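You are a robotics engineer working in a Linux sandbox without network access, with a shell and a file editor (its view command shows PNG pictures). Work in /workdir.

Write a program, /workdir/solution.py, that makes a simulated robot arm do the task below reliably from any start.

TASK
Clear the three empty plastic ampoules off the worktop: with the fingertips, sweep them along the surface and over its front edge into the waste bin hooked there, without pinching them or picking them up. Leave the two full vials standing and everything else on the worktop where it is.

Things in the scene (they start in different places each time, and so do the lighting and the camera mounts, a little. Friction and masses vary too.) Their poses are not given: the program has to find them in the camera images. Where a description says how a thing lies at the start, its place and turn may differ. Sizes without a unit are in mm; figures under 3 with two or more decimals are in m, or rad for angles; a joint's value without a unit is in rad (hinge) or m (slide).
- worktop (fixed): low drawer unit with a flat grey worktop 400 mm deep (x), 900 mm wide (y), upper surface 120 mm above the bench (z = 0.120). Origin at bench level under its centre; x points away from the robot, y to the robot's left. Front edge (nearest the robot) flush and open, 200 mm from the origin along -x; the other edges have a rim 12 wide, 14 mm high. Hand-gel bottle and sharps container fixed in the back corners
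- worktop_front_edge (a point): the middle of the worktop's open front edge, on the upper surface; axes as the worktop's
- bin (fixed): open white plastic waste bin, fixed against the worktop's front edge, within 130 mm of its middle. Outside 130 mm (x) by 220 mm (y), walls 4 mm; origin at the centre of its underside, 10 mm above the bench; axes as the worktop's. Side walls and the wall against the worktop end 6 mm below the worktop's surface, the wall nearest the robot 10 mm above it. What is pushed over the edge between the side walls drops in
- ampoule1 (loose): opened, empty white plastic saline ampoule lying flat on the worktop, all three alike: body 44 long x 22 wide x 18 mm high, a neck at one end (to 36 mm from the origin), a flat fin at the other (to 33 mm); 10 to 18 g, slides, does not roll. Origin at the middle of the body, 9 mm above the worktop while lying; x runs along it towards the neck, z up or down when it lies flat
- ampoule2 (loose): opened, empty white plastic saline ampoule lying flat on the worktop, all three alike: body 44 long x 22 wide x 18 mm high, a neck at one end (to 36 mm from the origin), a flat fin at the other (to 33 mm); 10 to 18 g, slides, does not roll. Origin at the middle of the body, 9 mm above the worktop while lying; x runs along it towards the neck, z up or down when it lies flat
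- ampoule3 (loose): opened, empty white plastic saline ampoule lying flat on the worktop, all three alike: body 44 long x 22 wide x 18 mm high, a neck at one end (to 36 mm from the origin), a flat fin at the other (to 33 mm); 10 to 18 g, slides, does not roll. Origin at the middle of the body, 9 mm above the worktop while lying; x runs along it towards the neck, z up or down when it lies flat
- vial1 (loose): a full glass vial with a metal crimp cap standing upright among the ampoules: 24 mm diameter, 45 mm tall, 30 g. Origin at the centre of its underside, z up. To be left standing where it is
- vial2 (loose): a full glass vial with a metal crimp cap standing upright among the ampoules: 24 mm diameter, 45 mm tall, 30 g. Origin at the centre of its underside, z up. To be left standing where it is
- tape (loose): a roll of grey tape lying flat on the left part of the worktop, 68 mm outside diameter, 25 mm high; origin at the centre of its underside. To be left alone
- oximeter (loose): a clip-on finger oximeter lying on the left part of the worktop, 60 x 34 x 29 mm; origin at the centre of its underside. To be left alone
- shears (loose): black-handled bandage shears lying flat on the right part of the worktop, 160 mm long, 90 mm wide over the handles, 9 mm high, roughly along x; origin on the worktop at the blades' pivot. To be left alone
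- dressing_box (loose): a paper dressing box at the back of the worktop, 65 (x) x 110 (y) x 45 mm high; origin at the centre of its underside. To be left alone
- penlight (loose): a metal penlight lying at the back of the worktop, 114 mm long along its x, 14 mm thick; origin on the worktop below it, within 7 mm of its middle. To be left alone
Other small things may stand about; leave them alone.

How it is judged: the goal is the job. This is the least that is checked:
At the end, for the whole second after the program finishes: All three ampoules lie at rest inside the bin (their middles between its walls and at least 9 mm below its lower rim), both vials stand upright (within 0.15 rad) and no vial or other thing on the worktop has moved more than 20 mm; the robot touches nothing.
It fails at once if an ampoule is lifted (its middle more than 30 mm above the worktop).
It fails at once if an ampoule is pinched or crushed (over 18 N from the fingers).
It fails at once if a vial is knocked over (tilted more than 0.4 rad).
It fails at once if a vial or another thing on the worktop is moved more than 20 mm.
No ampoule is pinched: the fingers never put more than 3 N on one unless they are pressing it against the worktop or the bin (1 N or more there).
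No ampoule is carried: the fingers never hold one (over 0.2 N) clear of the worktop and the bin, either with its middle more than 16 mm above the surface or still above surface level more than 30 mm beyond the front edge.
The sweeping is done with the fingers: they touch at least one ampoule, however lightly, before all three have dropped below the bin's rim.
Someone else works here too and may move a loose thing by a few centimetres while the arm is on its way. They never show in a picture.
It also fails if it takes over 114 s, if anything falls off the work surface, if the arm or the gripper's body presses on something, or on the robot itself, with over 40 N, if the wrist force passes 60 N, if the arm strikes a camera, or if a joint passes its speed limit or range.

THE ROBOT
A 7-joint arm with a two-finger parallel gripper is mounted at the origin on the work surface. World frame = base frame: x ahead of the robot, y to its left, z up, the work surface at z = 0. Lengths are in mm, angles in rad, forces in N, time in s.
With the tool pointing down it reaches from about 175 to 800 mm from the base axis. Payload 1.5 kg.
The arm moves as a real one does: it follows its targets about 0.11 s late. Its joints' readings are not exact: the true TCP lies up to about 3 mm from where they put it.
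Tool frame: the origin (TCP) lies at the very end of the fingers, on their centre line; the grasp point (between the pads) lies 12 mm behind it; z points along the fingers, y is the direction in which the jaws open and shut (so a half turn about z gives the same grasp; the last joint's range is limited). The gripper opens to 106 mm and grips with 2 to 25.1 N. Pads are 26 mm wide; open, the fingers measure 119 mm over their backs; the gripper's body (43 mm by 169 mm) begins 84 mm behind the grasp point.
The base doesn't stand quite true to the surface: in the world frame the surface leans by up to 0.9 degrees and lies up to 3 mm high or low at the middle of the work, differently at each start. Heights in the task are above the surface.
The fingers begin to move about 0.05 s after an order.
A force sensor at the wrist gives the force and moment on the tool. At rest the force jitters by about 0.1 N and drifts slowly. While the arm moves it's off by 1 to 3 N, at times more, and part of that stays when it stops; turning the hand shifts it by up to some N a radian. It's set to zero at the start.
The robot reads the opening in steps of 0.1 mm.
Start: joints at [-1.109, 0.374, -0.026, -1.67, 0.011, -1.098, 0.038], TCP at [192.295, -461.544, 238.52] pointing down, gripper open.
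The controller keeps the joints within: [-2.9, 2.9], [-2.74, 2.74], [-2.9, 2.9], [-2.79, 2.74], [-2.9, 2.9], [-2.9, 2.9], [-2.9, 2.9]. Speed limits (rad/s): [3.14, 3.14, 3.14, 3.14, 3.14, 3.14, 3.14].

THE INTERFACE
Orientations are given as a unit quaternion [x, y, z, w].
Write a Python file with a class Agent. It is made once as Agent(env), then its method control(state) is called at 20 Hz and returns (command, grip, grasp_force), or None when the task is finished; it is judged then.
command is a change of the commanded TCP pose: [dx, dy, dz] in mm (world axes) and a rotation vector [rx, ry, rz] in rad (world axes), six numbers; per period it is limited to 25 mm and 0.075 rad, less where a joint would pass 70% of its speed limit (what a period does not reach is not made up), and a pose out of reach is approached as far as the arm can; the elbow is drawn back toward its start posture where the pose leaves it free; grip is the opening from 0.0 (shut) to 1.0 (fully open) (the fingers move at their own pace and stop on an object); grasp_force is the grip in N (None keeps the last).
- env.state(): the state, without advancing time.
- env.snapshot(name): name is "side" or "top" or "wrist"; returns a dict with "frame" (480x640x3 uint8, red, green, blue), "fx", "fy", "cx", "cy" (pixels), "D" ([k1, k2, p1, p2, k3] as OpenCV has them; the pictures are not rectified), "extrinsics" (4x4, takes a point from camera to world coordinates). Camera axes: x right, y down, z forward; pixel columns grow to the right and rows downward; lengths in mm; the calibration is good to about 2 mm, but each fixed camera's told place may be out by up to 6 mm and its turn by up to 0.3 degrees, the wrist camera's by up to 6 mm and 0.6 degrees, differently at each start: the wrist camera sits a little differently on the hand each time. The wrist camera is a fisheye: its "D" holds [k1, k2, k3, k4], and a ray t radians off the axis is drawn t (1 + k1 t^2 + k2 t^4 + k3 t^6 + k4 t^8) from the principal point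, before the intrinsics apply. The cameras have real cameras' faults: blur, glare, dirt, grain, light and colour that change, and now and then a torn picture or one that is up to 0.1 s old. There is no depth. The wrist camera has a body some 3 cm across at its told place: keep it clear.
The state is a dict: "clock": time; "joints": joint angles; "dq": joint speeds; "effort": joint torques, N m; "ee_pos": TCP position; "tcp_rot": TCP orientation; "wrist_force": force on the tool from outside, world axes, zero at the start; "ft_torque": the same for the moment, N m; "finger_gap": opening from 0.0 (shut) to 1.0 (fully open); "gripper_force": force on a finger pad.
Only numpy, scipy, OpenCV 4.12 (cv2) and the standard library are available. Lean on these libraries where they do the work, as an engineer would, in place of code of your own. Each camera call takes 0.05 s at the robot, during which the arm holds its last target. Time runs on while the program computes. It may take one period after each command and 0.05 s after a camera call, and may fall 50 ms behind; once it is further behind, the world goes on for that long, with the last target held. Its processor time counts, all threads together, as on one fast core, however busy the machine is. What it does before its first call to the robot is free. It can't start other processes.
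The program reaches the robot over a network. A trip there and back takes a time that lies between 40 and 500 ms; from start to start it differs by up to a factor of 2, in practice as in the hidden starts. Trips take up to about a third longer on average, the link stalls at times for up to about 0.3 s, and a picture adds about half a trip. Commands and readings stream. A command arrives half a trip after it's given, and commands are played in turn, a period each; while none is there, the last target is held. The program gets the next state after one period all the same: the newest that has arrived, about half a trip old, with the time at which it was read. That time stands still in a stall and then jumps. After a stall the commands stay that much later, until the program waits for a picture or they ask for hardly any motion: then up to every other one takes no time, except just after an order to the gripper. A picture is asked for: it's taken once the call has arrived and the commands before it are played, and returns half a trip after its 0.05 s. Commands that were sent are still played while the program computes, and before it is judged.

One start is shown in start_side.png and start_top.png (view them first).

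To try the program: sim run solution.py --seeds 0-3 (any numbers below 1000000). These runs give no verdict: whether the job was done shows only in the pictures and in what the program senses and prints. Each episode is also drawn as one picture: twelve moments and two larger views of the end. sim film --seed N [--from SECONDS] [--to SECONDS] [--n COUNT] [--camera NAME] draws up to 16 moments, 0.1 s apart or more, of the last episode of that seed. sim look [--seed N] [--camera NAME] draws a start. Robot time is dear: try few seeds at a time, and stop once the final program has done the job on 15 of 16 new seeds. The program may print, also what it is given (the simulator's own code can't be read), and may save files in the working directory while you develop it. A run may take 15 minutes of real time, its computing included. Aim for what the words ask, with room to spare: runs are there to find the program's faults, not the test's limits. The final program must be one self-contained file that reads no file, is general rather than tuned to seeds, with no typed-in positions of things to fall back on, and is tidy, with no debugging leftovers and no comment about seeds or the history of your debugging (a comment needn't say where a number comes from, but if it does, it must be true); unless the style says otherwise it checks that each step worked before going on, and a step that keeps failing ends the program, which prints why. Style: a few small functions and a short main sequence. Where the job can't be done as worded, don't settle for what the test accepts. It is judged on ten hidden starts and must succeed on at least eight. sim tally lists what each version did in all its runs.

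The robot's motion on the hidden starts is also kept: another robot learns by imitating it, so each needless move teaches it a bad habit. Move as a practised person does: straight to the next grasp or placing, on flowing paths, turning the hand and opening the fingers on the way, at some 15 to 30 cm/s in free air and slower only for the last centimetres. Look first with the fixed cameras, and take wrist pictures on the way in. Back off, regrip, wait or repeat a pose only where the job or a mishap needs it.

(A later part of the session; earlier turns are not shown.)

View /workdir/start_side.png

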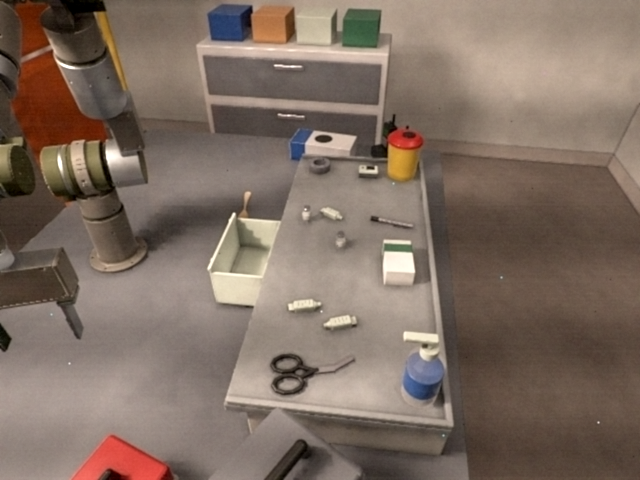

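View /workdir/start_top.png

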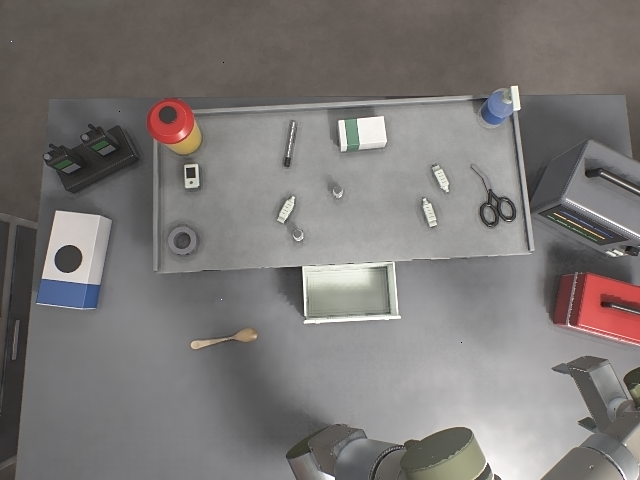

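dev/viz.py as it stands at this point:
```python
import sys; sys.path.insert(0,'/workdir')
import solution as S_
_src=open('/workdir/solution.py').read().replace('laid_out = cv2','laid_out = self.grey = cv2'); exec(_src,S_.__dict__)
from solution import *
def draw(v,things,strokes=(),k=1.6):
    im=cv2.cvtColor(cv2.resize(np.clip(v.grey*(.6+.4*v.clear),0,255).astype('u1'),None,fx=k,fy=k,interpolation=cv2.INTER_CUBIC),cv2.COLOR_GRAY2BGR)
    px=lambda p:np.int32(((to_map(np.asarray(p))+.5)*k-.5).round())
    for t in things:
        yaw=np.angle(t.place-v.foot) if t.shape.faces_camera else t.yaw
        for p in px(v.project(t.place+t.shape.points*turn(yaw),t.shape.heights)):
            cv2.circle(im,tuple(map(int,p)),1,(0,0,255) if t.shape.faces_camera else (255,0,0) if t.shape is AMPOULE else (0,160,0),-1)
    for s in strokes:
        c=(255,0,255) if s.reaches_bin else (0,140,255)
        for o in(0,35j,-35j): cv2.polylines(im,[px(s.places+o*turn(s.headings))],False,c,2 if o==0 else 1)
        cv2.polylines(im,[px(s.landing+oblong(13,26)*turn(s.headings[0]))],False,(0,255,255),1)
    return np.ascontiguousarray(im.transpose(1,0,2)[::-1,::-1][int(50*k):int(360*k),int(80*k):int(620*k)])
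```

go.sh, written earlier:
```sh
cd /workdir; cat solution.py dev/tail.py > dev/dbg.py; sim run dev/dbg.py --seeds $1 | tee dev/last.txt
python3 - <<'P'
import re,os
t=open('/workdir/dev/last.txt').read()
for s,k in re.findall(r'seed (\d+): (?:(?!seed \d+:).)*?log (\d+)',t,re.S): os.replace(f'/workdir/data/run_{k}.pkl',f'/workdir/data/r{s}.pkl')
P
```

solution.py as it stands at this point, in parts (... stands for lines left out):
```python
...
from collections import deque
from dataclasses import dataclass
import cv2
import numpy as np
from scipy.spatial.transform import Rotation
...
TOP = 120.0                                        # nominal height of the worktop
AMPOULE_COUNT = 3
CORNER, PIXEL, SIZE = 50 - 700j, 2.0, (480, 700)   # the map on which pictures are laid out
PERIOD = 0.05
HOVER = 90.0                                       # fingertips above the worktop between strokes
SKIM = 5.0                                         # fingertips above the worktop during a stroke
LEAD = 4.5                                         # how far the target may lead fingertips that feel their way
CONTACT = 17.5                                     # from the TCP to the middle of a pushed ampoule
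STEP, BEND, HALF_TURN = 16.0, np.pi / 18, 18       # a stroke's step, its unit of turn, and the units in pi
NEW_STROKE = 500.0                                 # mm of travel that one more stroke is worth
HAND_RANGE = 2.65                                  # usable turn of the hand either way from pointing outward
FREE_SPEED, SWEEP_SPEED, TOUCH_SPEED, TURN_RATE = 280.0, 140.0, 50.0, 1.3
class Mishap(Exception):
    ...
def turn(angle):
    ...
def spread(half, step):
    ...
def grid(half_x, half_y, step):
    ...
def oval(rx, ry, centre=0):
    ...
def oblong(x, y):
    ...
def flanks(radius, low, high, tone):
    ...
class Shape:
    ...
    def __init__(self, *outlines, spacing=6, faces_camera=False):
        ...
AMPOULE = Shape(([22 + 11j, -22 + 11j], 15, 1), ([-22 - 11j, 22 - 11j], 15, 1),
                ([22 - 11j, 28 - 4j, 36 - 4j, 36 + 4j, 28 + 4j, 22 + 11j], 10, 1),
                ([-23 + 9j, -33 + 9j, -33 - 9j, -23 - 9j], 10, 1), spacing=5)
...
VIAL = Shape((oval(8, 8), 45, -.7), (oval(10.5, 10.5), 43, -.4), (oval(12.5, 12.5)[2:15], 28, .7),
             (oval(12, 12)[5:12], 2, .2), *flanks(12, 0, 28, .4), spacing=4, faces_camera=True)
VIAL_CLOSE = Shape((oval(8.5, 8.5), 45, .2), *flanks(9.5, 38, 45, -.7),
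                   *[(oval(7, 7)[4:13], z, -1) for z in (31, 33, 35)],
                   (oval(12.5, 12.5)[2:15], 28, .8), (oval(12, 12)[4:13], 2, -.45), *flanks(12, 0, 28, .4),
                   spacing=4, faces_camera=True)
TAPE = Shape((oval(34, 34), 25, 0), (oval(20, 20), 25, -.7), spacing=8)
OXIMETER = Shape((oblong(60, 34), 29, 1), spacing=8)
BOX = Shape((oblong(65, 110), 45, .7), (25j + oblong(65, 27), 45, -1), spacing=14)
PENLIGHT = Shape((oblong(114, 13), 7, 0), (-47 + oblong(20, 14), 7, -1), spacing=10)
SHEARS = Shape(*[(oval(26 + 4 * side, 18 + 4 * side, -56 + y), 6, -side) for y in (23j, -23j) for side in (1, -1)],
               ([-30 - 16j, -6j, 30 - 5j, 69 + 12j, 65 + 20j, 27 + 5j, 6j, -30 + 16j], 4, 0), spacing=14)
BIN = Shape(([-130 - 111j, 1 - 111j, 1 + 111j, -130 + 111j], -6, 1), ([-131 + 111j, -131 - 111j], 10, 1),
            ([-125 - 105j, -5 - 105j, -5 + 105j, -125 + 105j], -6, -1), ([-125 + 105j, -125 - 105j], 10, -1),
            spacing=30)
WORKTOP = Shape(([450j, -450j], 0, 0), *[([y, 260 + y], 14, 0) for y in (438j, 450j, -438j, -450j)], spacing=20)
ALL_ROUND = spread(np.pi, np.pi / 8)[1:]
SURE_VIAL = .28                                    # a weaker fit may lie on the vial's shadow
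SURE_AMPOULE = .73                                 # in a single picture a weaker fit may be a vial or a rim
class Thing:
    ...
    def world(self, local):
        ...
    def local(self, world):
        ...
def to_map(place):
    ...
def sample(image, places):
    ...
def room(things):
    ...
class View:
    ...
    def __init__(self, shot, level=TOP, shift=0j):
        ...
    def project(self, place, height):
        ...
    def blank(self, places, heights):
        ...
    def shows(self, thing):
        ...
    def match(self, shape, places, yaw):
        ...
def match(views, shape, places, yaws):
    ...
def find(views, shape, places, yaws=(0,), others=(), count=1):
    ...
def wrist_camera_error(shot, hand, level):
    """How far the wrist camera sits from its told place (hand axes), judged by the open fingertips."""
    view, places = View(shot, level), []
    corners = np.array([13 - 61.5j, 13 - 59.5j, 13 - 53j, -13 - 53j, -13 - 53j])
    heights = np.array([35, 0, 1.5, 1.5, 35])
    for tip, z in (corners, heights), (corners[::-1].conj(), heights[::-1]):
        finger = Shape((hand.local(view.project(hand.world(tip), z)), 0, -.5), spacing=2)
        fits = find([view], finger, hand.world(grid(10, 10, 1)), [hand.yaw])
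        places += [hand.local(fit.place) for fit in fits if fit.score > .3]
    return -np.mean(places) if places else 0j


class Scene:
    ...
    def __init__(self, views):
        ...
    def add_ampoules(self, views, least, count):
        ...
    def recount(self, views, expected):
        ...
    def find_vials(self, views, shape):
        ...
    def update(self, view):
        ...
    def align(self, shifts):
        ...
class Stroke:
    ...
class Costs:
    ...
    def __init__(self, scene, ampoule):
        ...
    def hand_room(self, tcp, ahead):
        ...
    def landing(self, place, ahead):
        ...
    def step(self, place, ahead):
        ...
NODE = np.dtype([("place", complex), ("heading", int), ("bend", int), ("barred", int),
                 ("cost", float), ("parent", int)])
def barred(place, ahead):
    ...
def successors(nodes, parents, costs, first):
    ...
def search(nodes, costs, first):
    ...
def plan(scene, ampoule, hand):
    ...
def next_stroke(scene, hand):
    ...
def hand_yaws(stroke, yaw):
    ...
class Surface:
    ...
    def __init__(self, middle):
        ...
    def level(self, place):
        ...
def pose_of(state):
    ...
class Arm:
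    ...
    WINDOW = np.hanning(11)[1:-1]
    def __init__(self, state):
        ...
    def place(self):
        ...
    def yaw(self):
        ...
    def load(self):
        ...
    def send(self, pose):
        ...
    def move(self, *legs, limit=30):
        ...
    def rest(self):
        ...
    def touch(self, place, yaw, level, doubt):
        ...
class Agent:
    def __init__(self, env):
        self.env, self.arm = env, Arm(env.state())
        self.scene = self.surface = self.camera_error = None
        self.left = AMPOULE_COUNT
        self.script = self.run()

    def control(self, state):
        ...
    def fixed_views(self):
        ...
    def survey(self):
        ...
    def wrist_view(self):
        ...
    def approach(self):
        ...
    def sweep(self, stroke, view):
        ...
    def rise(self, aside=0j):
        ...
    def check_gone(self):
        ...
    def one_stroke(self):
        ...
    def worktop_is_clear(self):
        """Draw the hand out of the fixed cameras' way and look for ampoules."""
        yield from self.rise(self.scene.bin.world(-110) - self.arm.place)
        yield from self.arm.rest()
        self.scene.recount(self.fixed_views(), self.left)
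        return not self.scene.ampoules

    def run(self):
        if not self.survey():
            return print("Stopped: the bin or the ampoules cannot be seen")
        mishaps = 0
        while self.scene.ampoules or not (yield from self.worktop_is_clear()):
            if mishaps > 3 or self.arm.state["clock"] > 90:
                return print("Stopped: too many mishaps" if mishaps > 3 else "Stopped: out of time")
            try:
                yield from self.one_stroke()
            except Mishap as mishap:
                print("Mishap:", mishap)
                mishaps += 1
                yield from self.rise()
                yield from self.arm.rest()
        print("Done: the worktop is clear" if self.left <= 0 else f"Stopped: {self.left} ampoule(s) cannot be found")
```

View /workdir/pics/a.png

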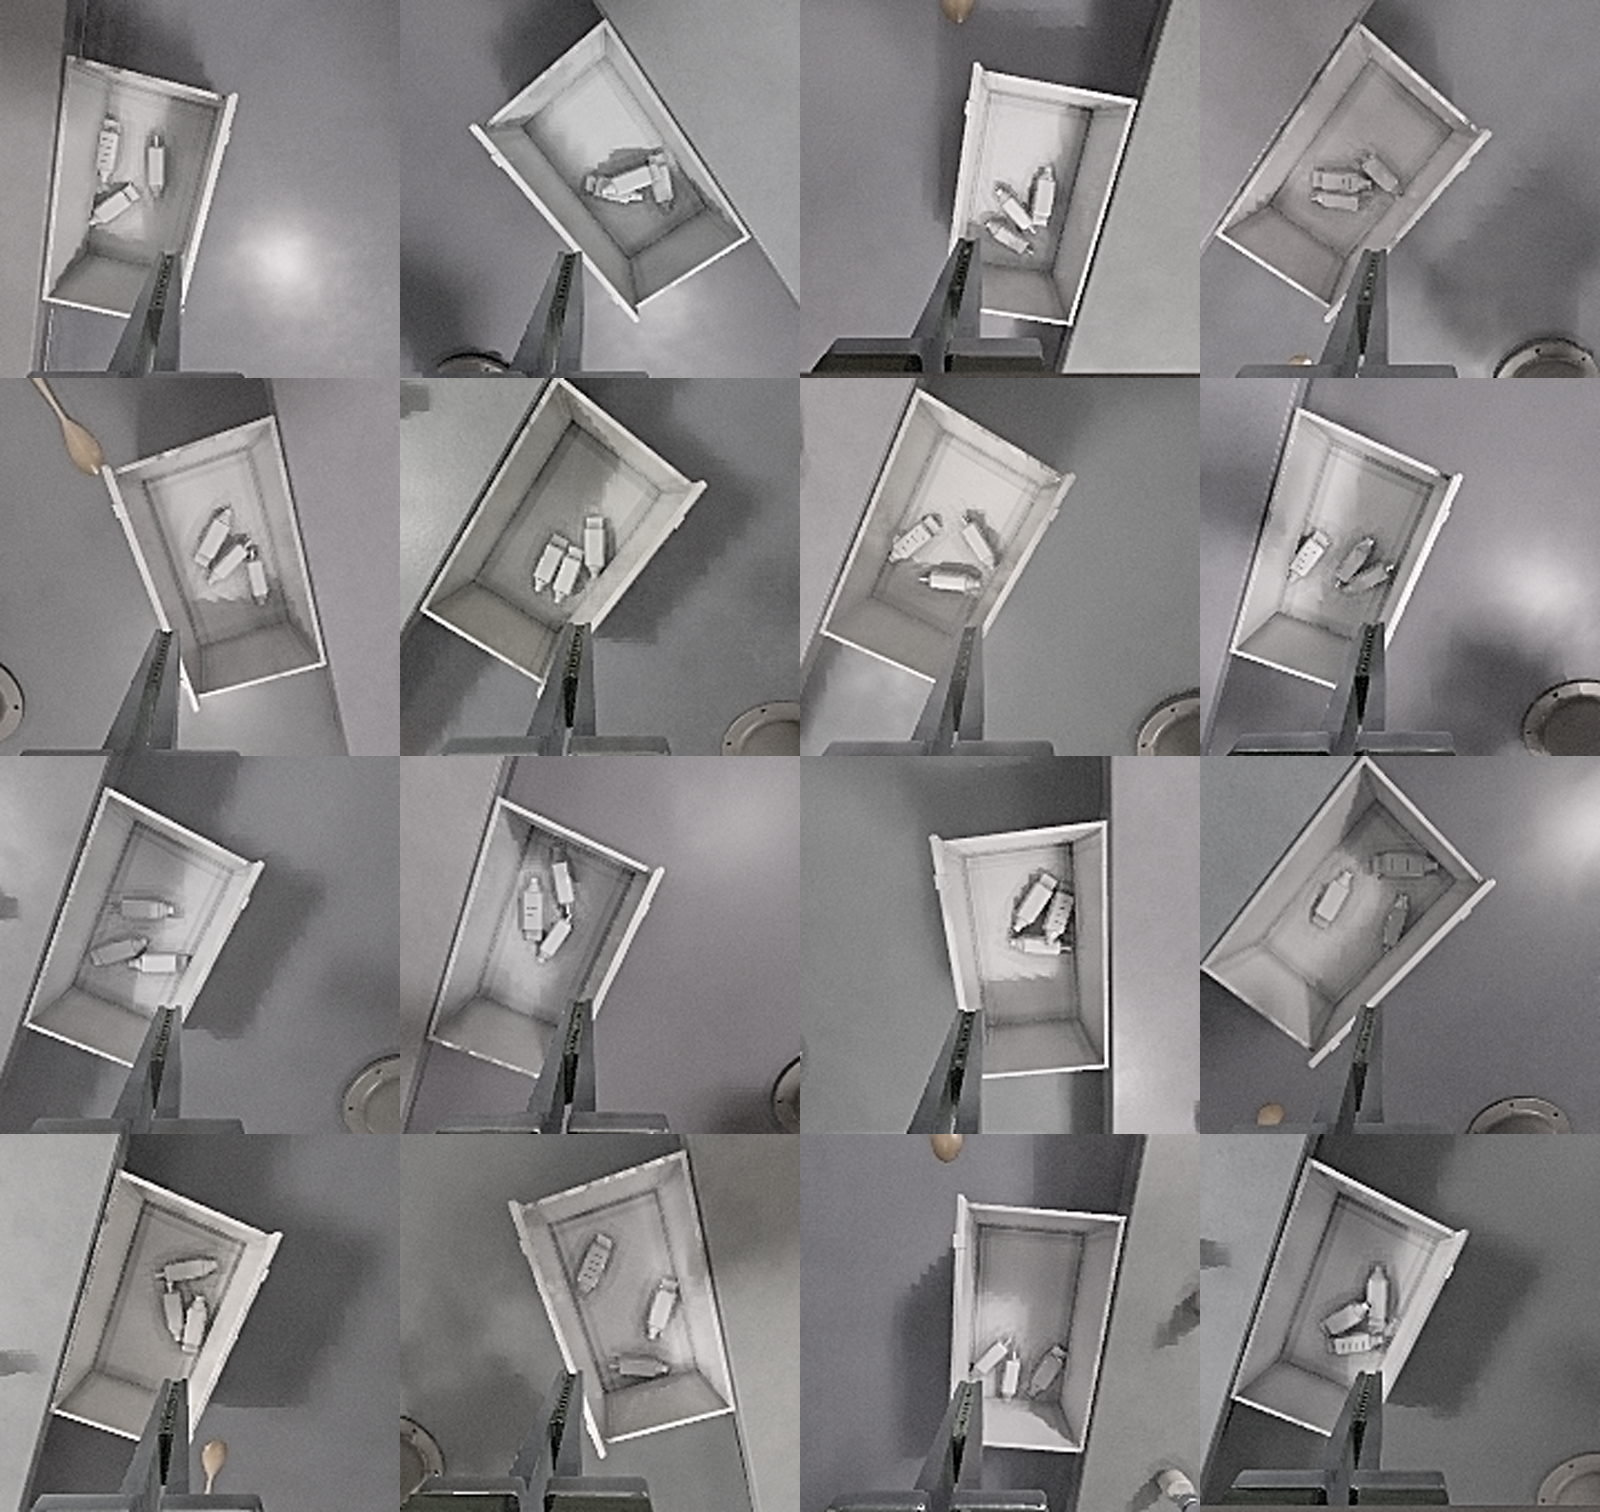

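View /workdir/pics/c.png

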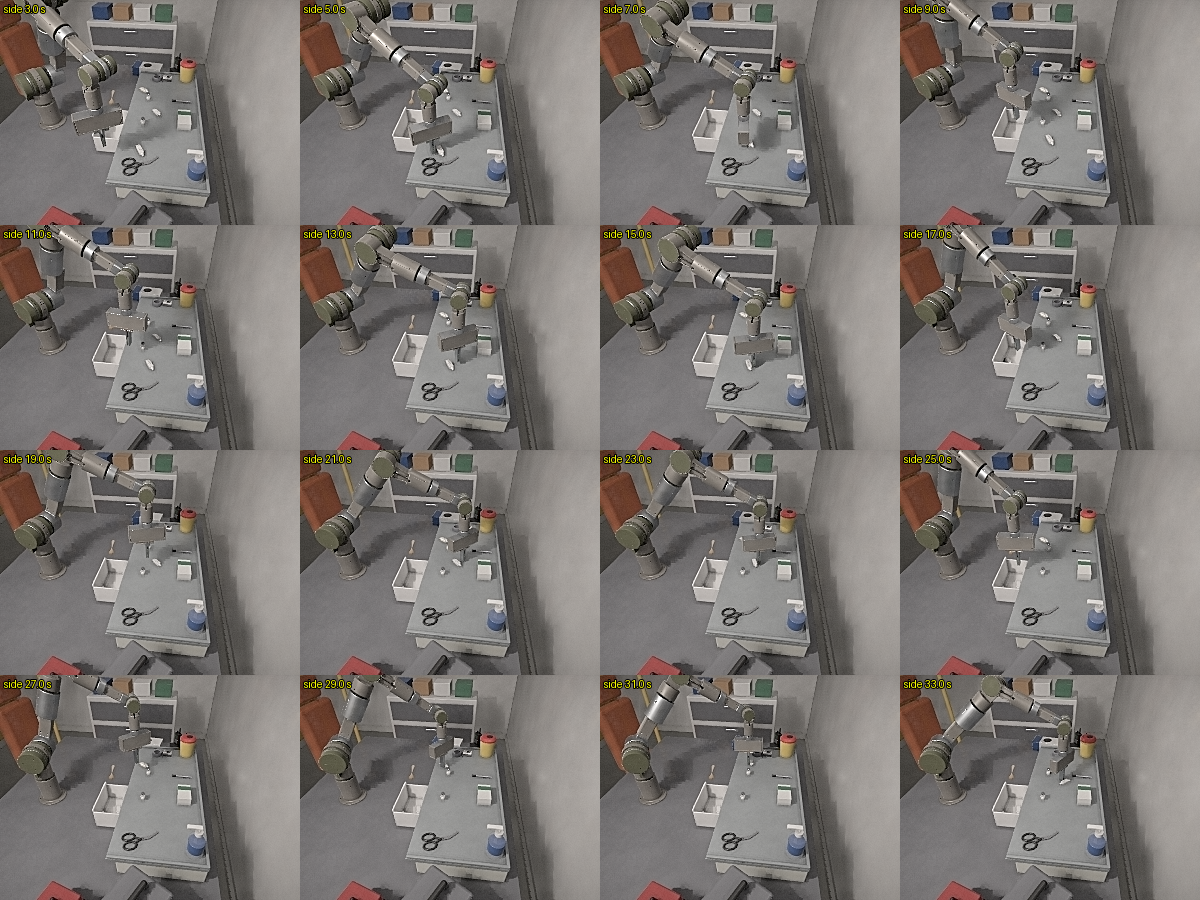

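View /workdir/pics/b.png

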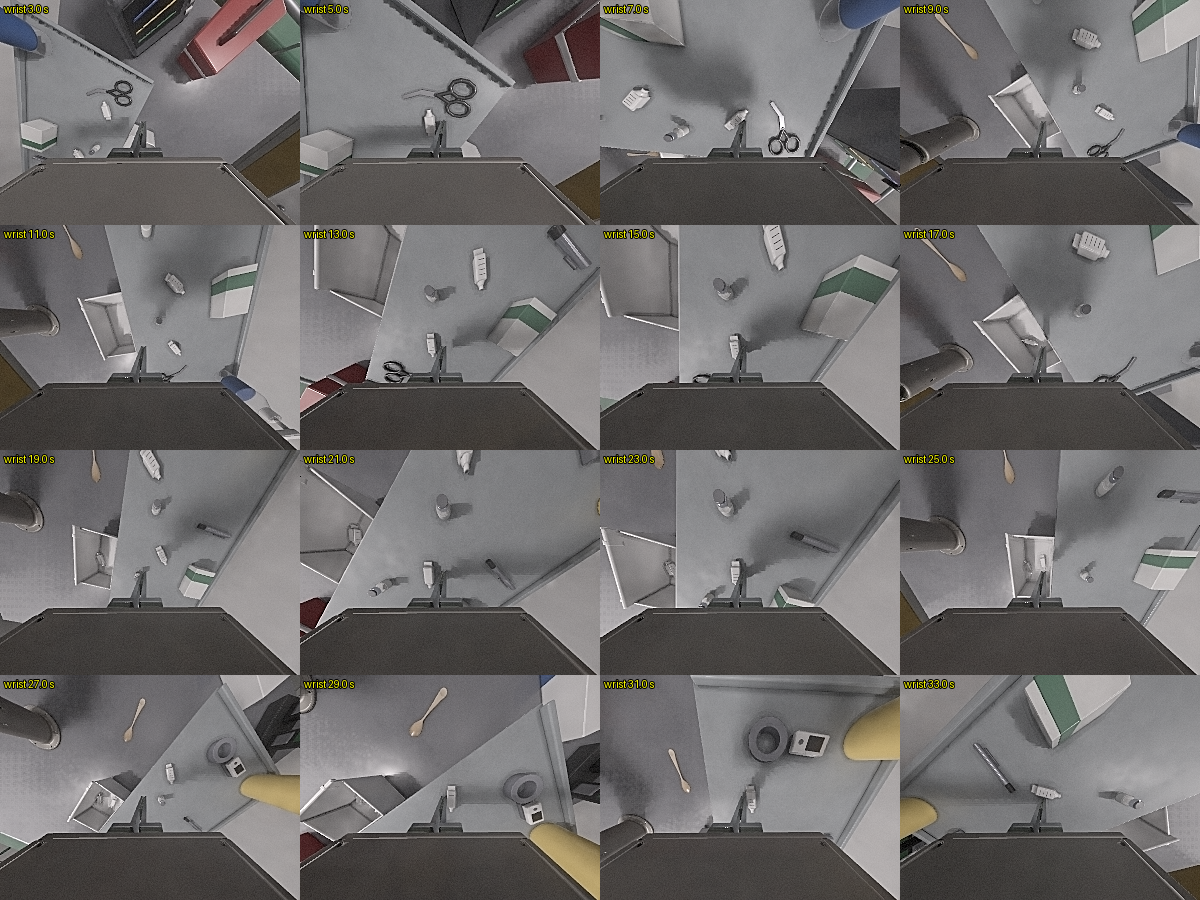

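```bash
cd /workdir; cp $(sim film --seed 111 --camera wrist --n 16 --from 4.6 --to 7.3 | awk '{print $2}') pics/c.png;cp $(sim film --seed 111 --camera wrist --n 16 --from 29.5 --to 33.2 | awk '{print $2}') pics/b.png
python3 - <<'E'
import cv2,numpy as np
t=[]
for f in 'cb':
    im=cv2.imread(f'pics/{f}.png')
    t+=[cv2.resize(im[225*(i//4)+90:225*(i//4)+160,300*(i%4)+110:300*(i%4)+170],None,fx=4,fy=4,interpolation=cv2.INTER_CUBIC) for i in range(16)]
cv2.imwrite('pics/a.png',np.vstack([np.hstack(t[i:i+8]) for i in range(0,32,8)]))
E
mkdir -p keep; cp pics/film_*_111.png keep/; bash dev/go.sh 111-111
```

View /workdir/pics/a.png

```text
seed 111: ran (37.08 s, 1.76 s of it while the program computed)
  peaks (forces smoothed over 0.04 s; joint_speed as a share of its limit): {'wrist_N': 11.08, 'joint_speed': 0.48}
  printed:
    err (-3.5-7.2j) vials [0.51, 0.49] amp [0.85, 0.85, 0.77]
    t=3.7 cost 328 True [('VIAL', 14, 0.51), ('VIAL', 14, 0.49), ('AMPO', 14, 0.85), ('AMPO', 14, 0.85), ('AMPO', 14, 0.74)]
       level 120.0+-3.4 felt 124.2 t=8.2
    Mishap: the ampoule slipped off the fingers
    t=12.0 cost 260 True [('VIAL', 9, 0.52), ('AMPO', 6, 0.81), ('AMPO', 6, 0.89)]
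       level 123.5+-1.1 felt 123.5 t=16.3
       gone [('VIAL', 10, 0.5), ('AMPO', 6, 0.92)]
    t=19.8 cost 282 True [('VIAL', 21, 0.51), ('AMPO', 11, 0.87)]
       level 122.3+-1.4 felt 122.2 t=24.2
       gone [('VIAL', 6, 0.54), ('VIAL', 12, 0.47), ('AMPO', 15, 0.91)]
    t=28.8 cost 495 True [('VIAL', 16, 0.39), ('VIAL', 12, 0.32), ('AMPO', 14, 0.94)]
       level 121.1+-1.6 felt 121.1 t=33.4
    Done: the worktop is clear
    log 415904
seed 111 drawn, picture: /workdir/pics/film_55_111.png
1 run
```

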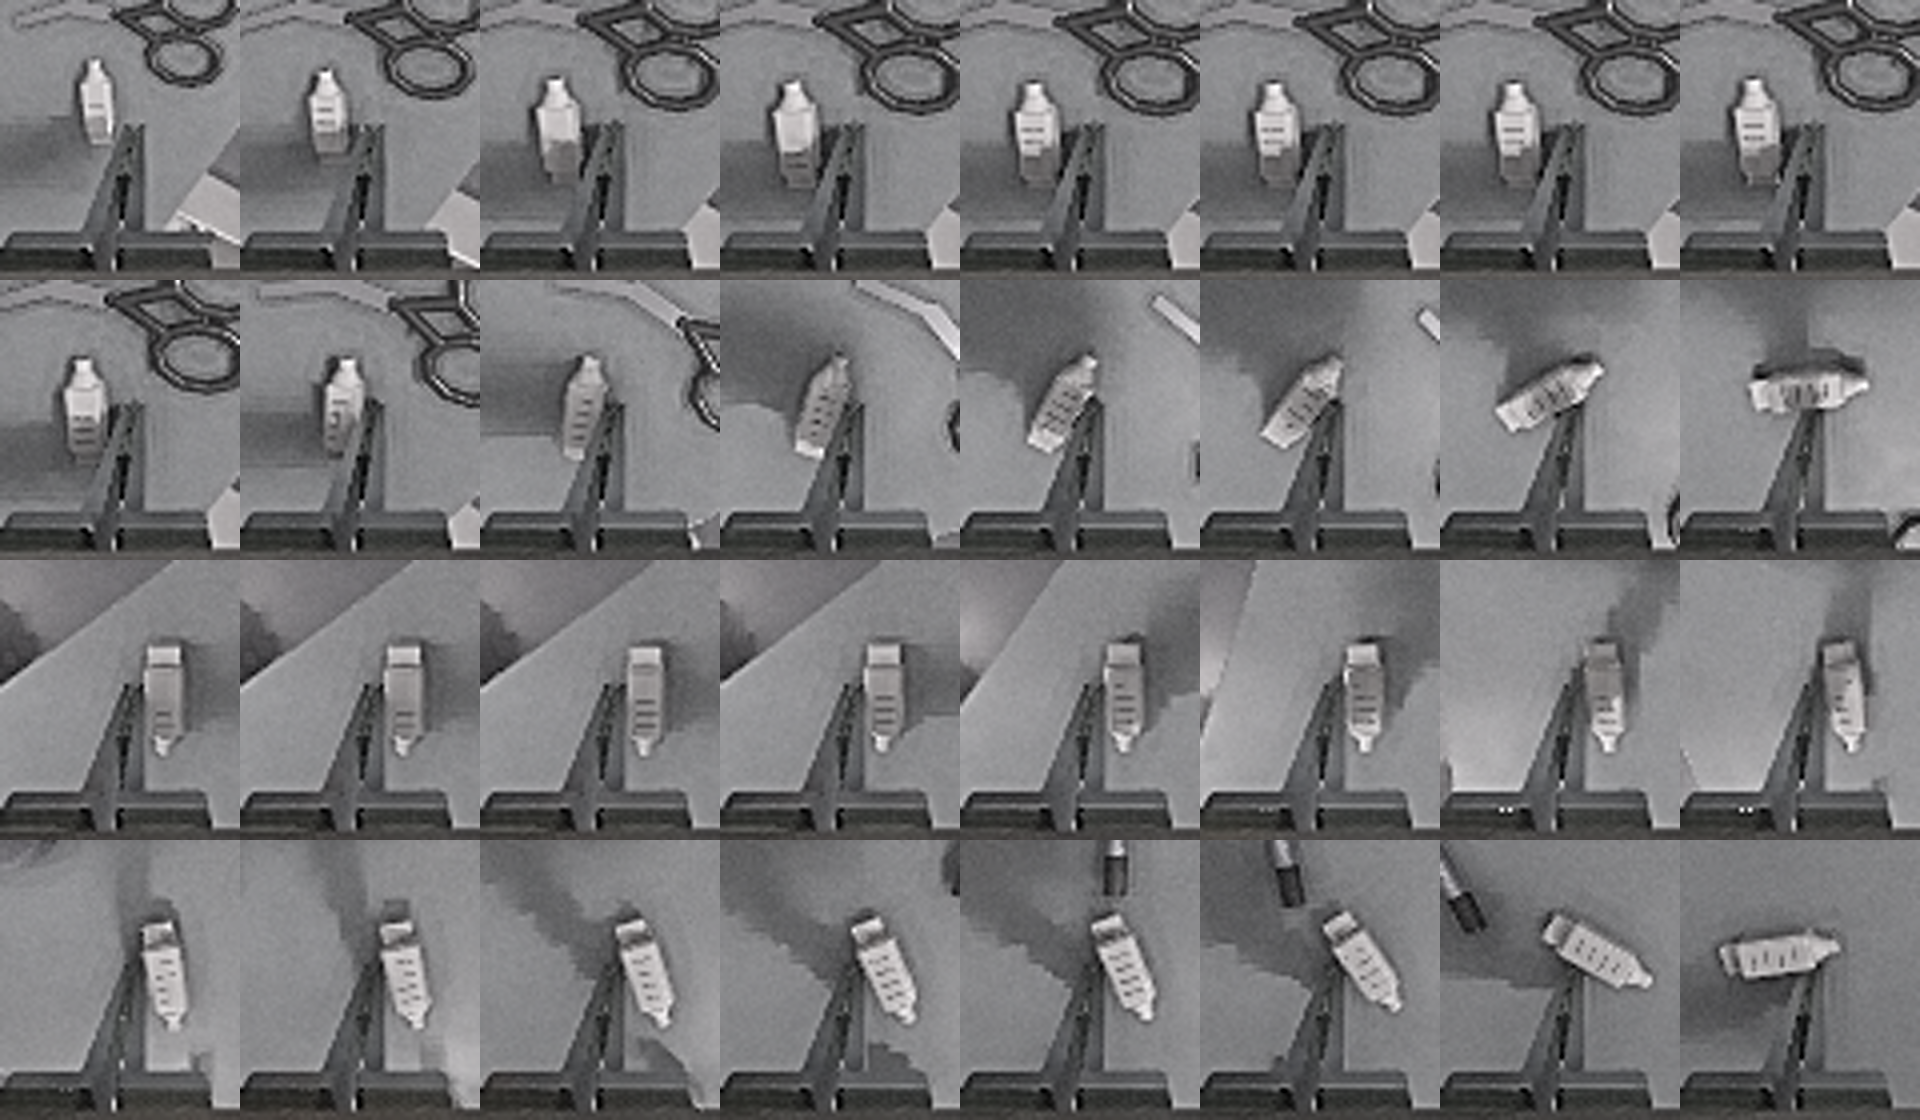

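```bash
cd /workdir; cat > dev/fc.py <<'E'
import pickle
from viz import *
def shots():
    for s in list(range(16))+[111]:
        L=pickle.load(open(f'data/r{s}.pkl','rb')); n,c,st=[x for x in L['shots'] if x[0]=='wrist'][0]; yield s,c,st
if __name__=='__main__':
  t=[]
  for s,c,st in shots():
    x,y,z,yaw=pose_of(st); hand=Thing(None,complex(x,y),yaw); view=View(c,z)
    corners = np.array([13 - 61.5j, 13 - 59.5j, 13 - 53j, -13 - 53j, -13 - 53j]);heights = np.array([35, 0, 1.5, 1.5, 35])
    G=-(np.arange(-35,70,.4)[:,None]+1j*np.arange(-100,100,.4)); im=cv2.cvtColor(cv2.normalize(sample(view.grey,hand.world(G)),None,0,255,cv2.NORM_MINMAX).astype('u1'),8);o=[]
    for tip, zz in (corners, heights), (corners[::-1].conj(), heights[::-1]):
        finger = Shape((hand.local(view.project(hand.world(tip), zz)), 0, -.5), spacing=2)
        f,=find([view], finger, hand.world(grid(10, 10, 1)), [hand.yaw]); p=hand.local(f.place); o+=[np.round(-p),round(float(f.score),2)]
        for q in finger.points+p: cv2.circle(im,(int((100-q.imag)/.4),int((35-q.real)/.4)),1,(0,0,255),-1)
    print(s,*o); t.append(im)
  t+=[t[0]*0]*3
  cv2.imwrite('pics/a.png',np.vstack([np.hstack(t[i:i+4]) for i in range(0,20,4)]))
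E
python3 dev/fc.py
```

View /workdir/pics/a.png

```text
0 (5+4j) 0.86 (7+1j) 0.96
1 (5-4j) 0.96 (4-5j) 0.92
2 (5+3j) 0.7 (6+2j) 0.96
3 (1+3j) 0.64 (3-1j) 0.96
4 (-2-1j) 0.96 (2-4j) 0.78
5 (-4+1j) 0.92 (-4+3j) 0.96
6 (3+3j) 0.96 (4-0j) 0.91
7 (2-1j) 0.93 (3-2j) 0.95
8 (5-2j) 0.96 (3-2j) 0.88
9 (2+4j) 0.93 (3+2j) 0.96
10 (3-5j) 0.95 (4-2j) 0.91
11 (5+1j) 0.96 (5+3j) 0.92
12 (-0+0j) 0.77 (1-2j) 0.91
13 (8+11j) 0.56 (3+2j) 0.97
14 (5+4j) 0.5 (6+1j) 0.96
15 (9+2j) 0.53 (2-7j) 0.95
111 (3+1j) 0.95 (-10-15j) 0.43
```

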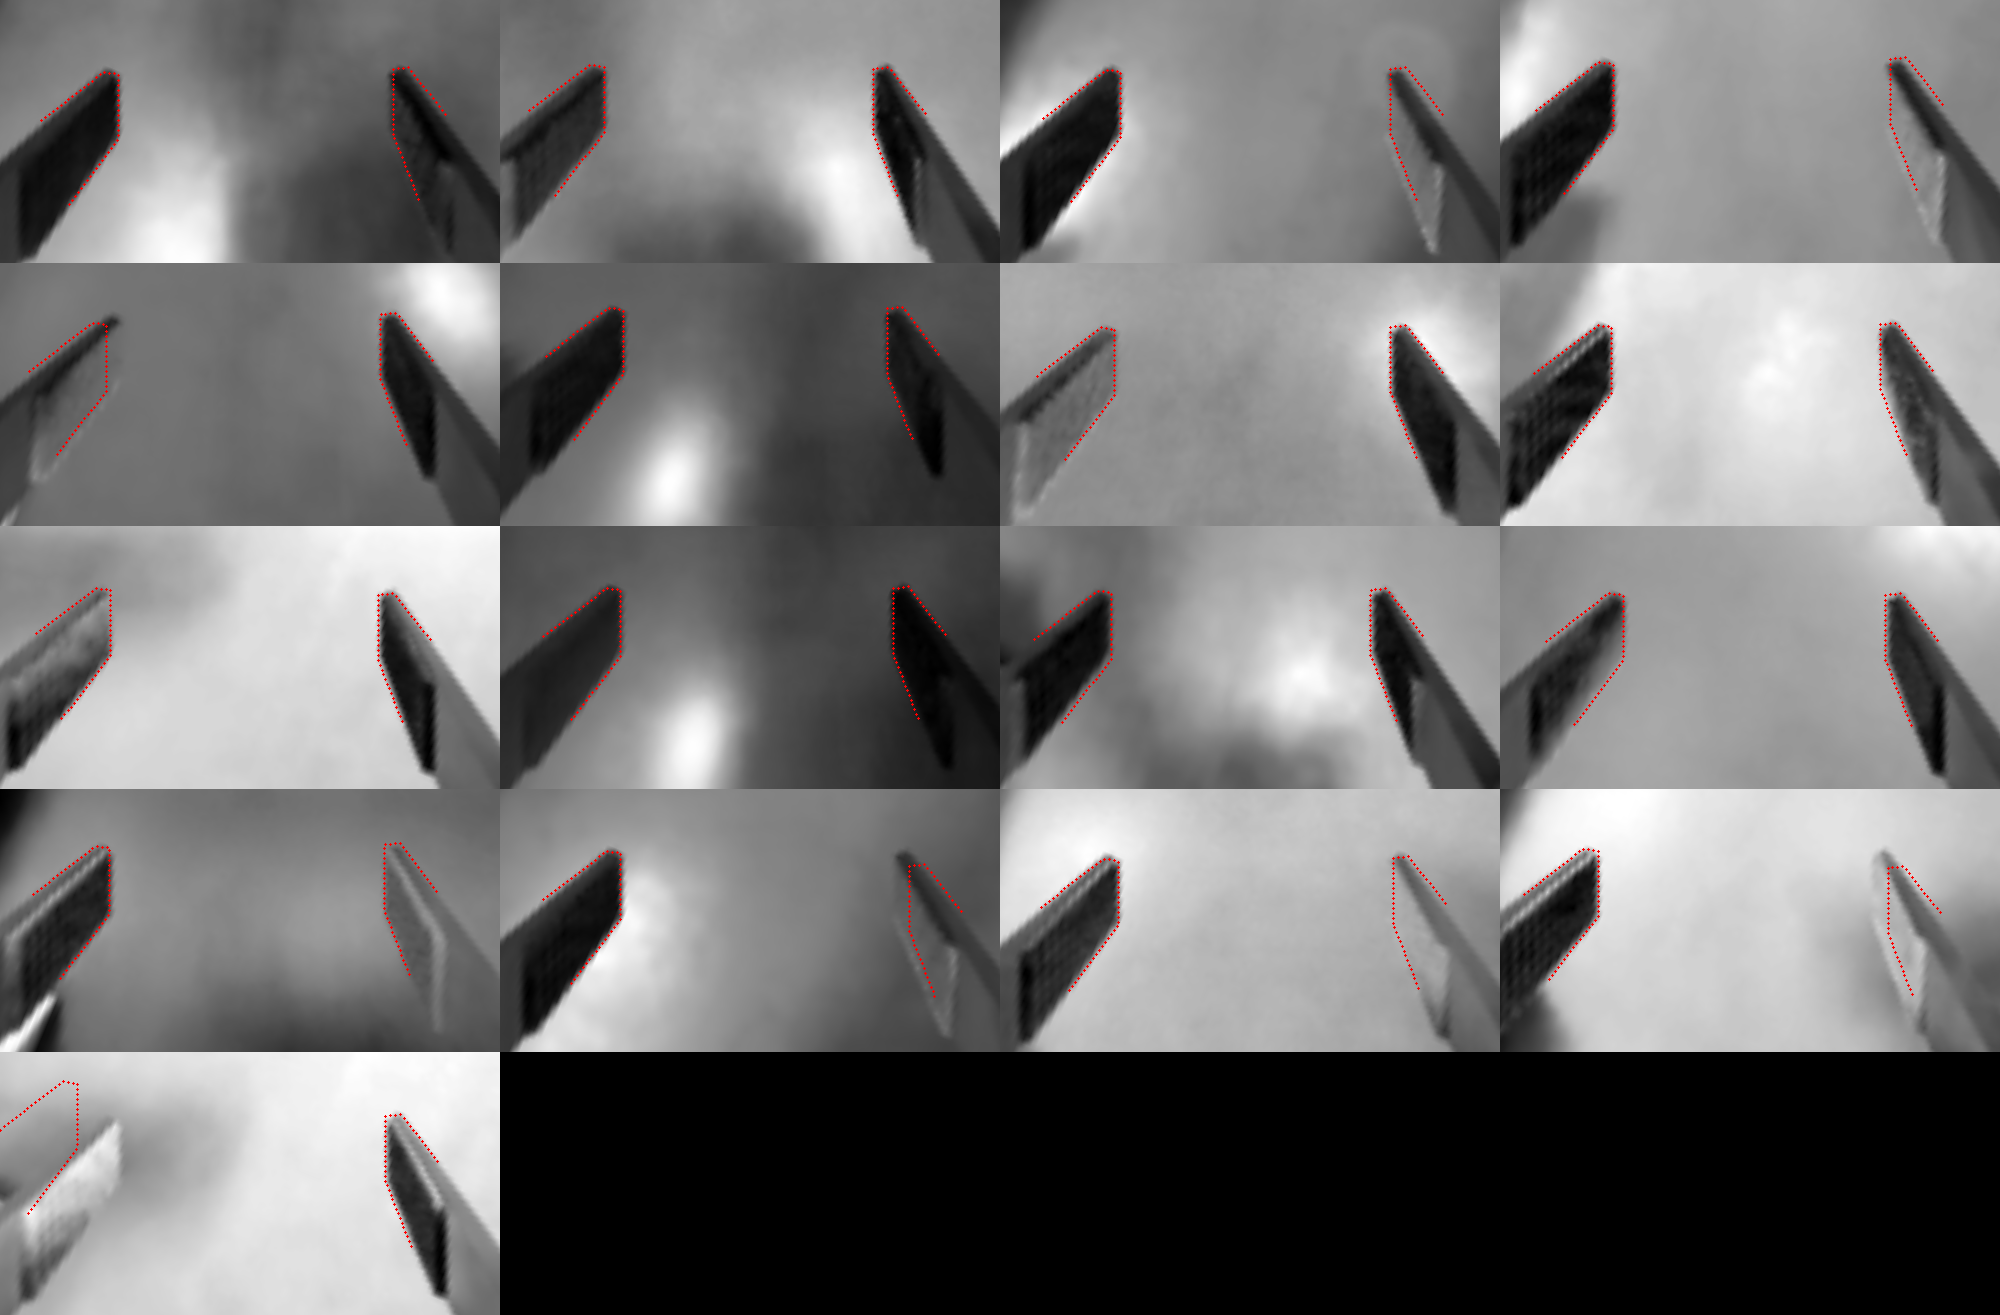

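```bash
cd /workdir; python3 - <<'E'
s=open('solution.py').read()
def R(a,b):
    global s
    assert s.count(a)==1,a
    s=s.replace(a,b)
R("view, places = View(shot, level), []","view, fits = View(shot, level), []")
R('''        fits = find([view], finger, hand.world(grid(10, 10, 1)), [hand.yaw])
        places += [hand.local(fit.place) for fit in fits if fit.score > .3]
''','''        fits += find([view], finger, hand.world(grid(10, 10, 1)), [hand.yaw])
    least = max(.65, max(fit.score for fit in fits) - .1)  # a brightly lit pad fits weakly, and often wrongly
    places = [hand.local(fit.place) for fit in fits if fit.score > least]
''')
R("        self.left = AMPOULE_COUNT\n","        self.left, self.mishaps = AMPOULE_COUNT, 0\n")
R('''        self.scene.recount(self.fixed_views(), self.left)
''','''        self.scene.recount(self.fixed_views(), self.left)
        if len(self.scene.ampoules) > self.left:
            self.left = len(self.scene.ampoules)
            self.note("an ampoule was left behind")
''')
R('''    def run(self):''','''    def note(self, mishap):
        print("Mishap:", mishap)
        self.mishaps += 1

    def run(self):''')
R("        mishaps = 0\n        while","        while")
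R("if mishaps > 3 or","if self.mishaps > 3 or")
R('if mishaps > 3 else','if self.mishaps > 3 else')
R('''                print("Mishap:", mishap)
                mishaps += 1
''','''                self.note(mishap)
''')
open('solution.py','w').write(s)
E
cd dev; python3 - <<'E'
import os; os.chdir('/workdir')
import sys; sys.path.insert(0,'dev')
from fc import *
for s,c,st in shots():
    x,y,z,yaw=pose_of(st); print(s,np.round(wrist_camera_error(c,Thing(None,complex(x,y),yaw),z),1),end='; ')
E
cd ..; echo; sim run solution.py --seeds 111-111 | grep -v drawn; sim run solution.py --seeds 200-207 | grep -v drawn
```

```text
0 (7+1j); 1 (4.5-4.3j); 2 (6+2j); 3 (3-1j); 4 (-2-1j); 5 (-4.2+2.2j); 6 (3.5+1.3j); 7 (2.5-1.3j); 8 (4-2j); 9 (2.7+3j); 10 (3.5-3.3j); 11 (5+2j); 12 (0.9-2.4j); 13 (3+2j); 14 (6+1j); 15 (2-7j); 111 (3+1j); 
seed 111: ran (29.0 s, 1.75 s of it while the program computed)
  peaks (forces smoothed over 0.04 s; joint_speed as a share of its limit): {'wrist_N': 11.77, 'joint_speed': 0.37}
  printed:
    Done: the worktop is clear
1 run
seed 200: ran (23.72 s, 1.77 s of it while the program computed)
  peaks (forces smoothed over 0.04 s; joint_speed as a share of its limit): {'wrist_N': 10.13, 'joint_speed': 0.45}
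  printed:
    Done: the worktop is clear
seed 201: ran (27.73 s, 1.76 s of it while the program computed)
  peaks (forces smoothed over 0.04 s; joint_speed as a share of its limit): {'wrist_N': 15.68, 'joint_speed': 0.41}
  printed:
    Done: the worktop is clear
seed 202: ran (28.03 s, 1.76 s of it while the program computed)
  peaks (forces smoothed over 0.04 s; joint_speed as a share of its limit): {'wrist_N': 14.18, 'joint_speed': 0.44}
  printed:
    Done: the worktop is clear
seed 203: ran (32.15 s, 2.22 s of it while the program computed)
  peaks (forces smoothed over 0.04 s; joint_speed as a share of its limit): {'wrist_N': 15.58, 'joint_speed': 0.39}
  printed:
    Done: the worktop is clear
seed 204: ran (29.22 s, 1.26 s of it while the program computed)
  peaks (forces smoothed over 0.04 s; joint_speed as a share of its limit): {'wrist_N': 18.51, 'joint_speed': 0.52}
  printed:
    Done: the worktop is clear
seed 205: ran (28.73 s, 1.31 s of it while the program computed)
  peaks (forces smoothed over 0.04 s; joint_speed as a share of its limit): {'wrist_N': 18.78, 'joint_speed': 0.38}
  printed:
    Done: the worktop is clear
seed 206: ran (31.05 s, 1.75 s of it while the program computed)
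  peaks (forces smoothed over 0.04 s; joint_speed as a share of its limit): {'wrist_N': 13.06, 'joint_speed': 0.38}
  printed:
    Done: the worktop is clear
seed 207: ran (27.42 s, 1.24 s of it while the program computed)
  peaks (forces smoothed over 0.04 s; joint_speed as a share of its limit): {'wrist_N': 12.67, 'joint_speed': 0.34}
  printed:
    Done: the worktop is clear
8 run
```

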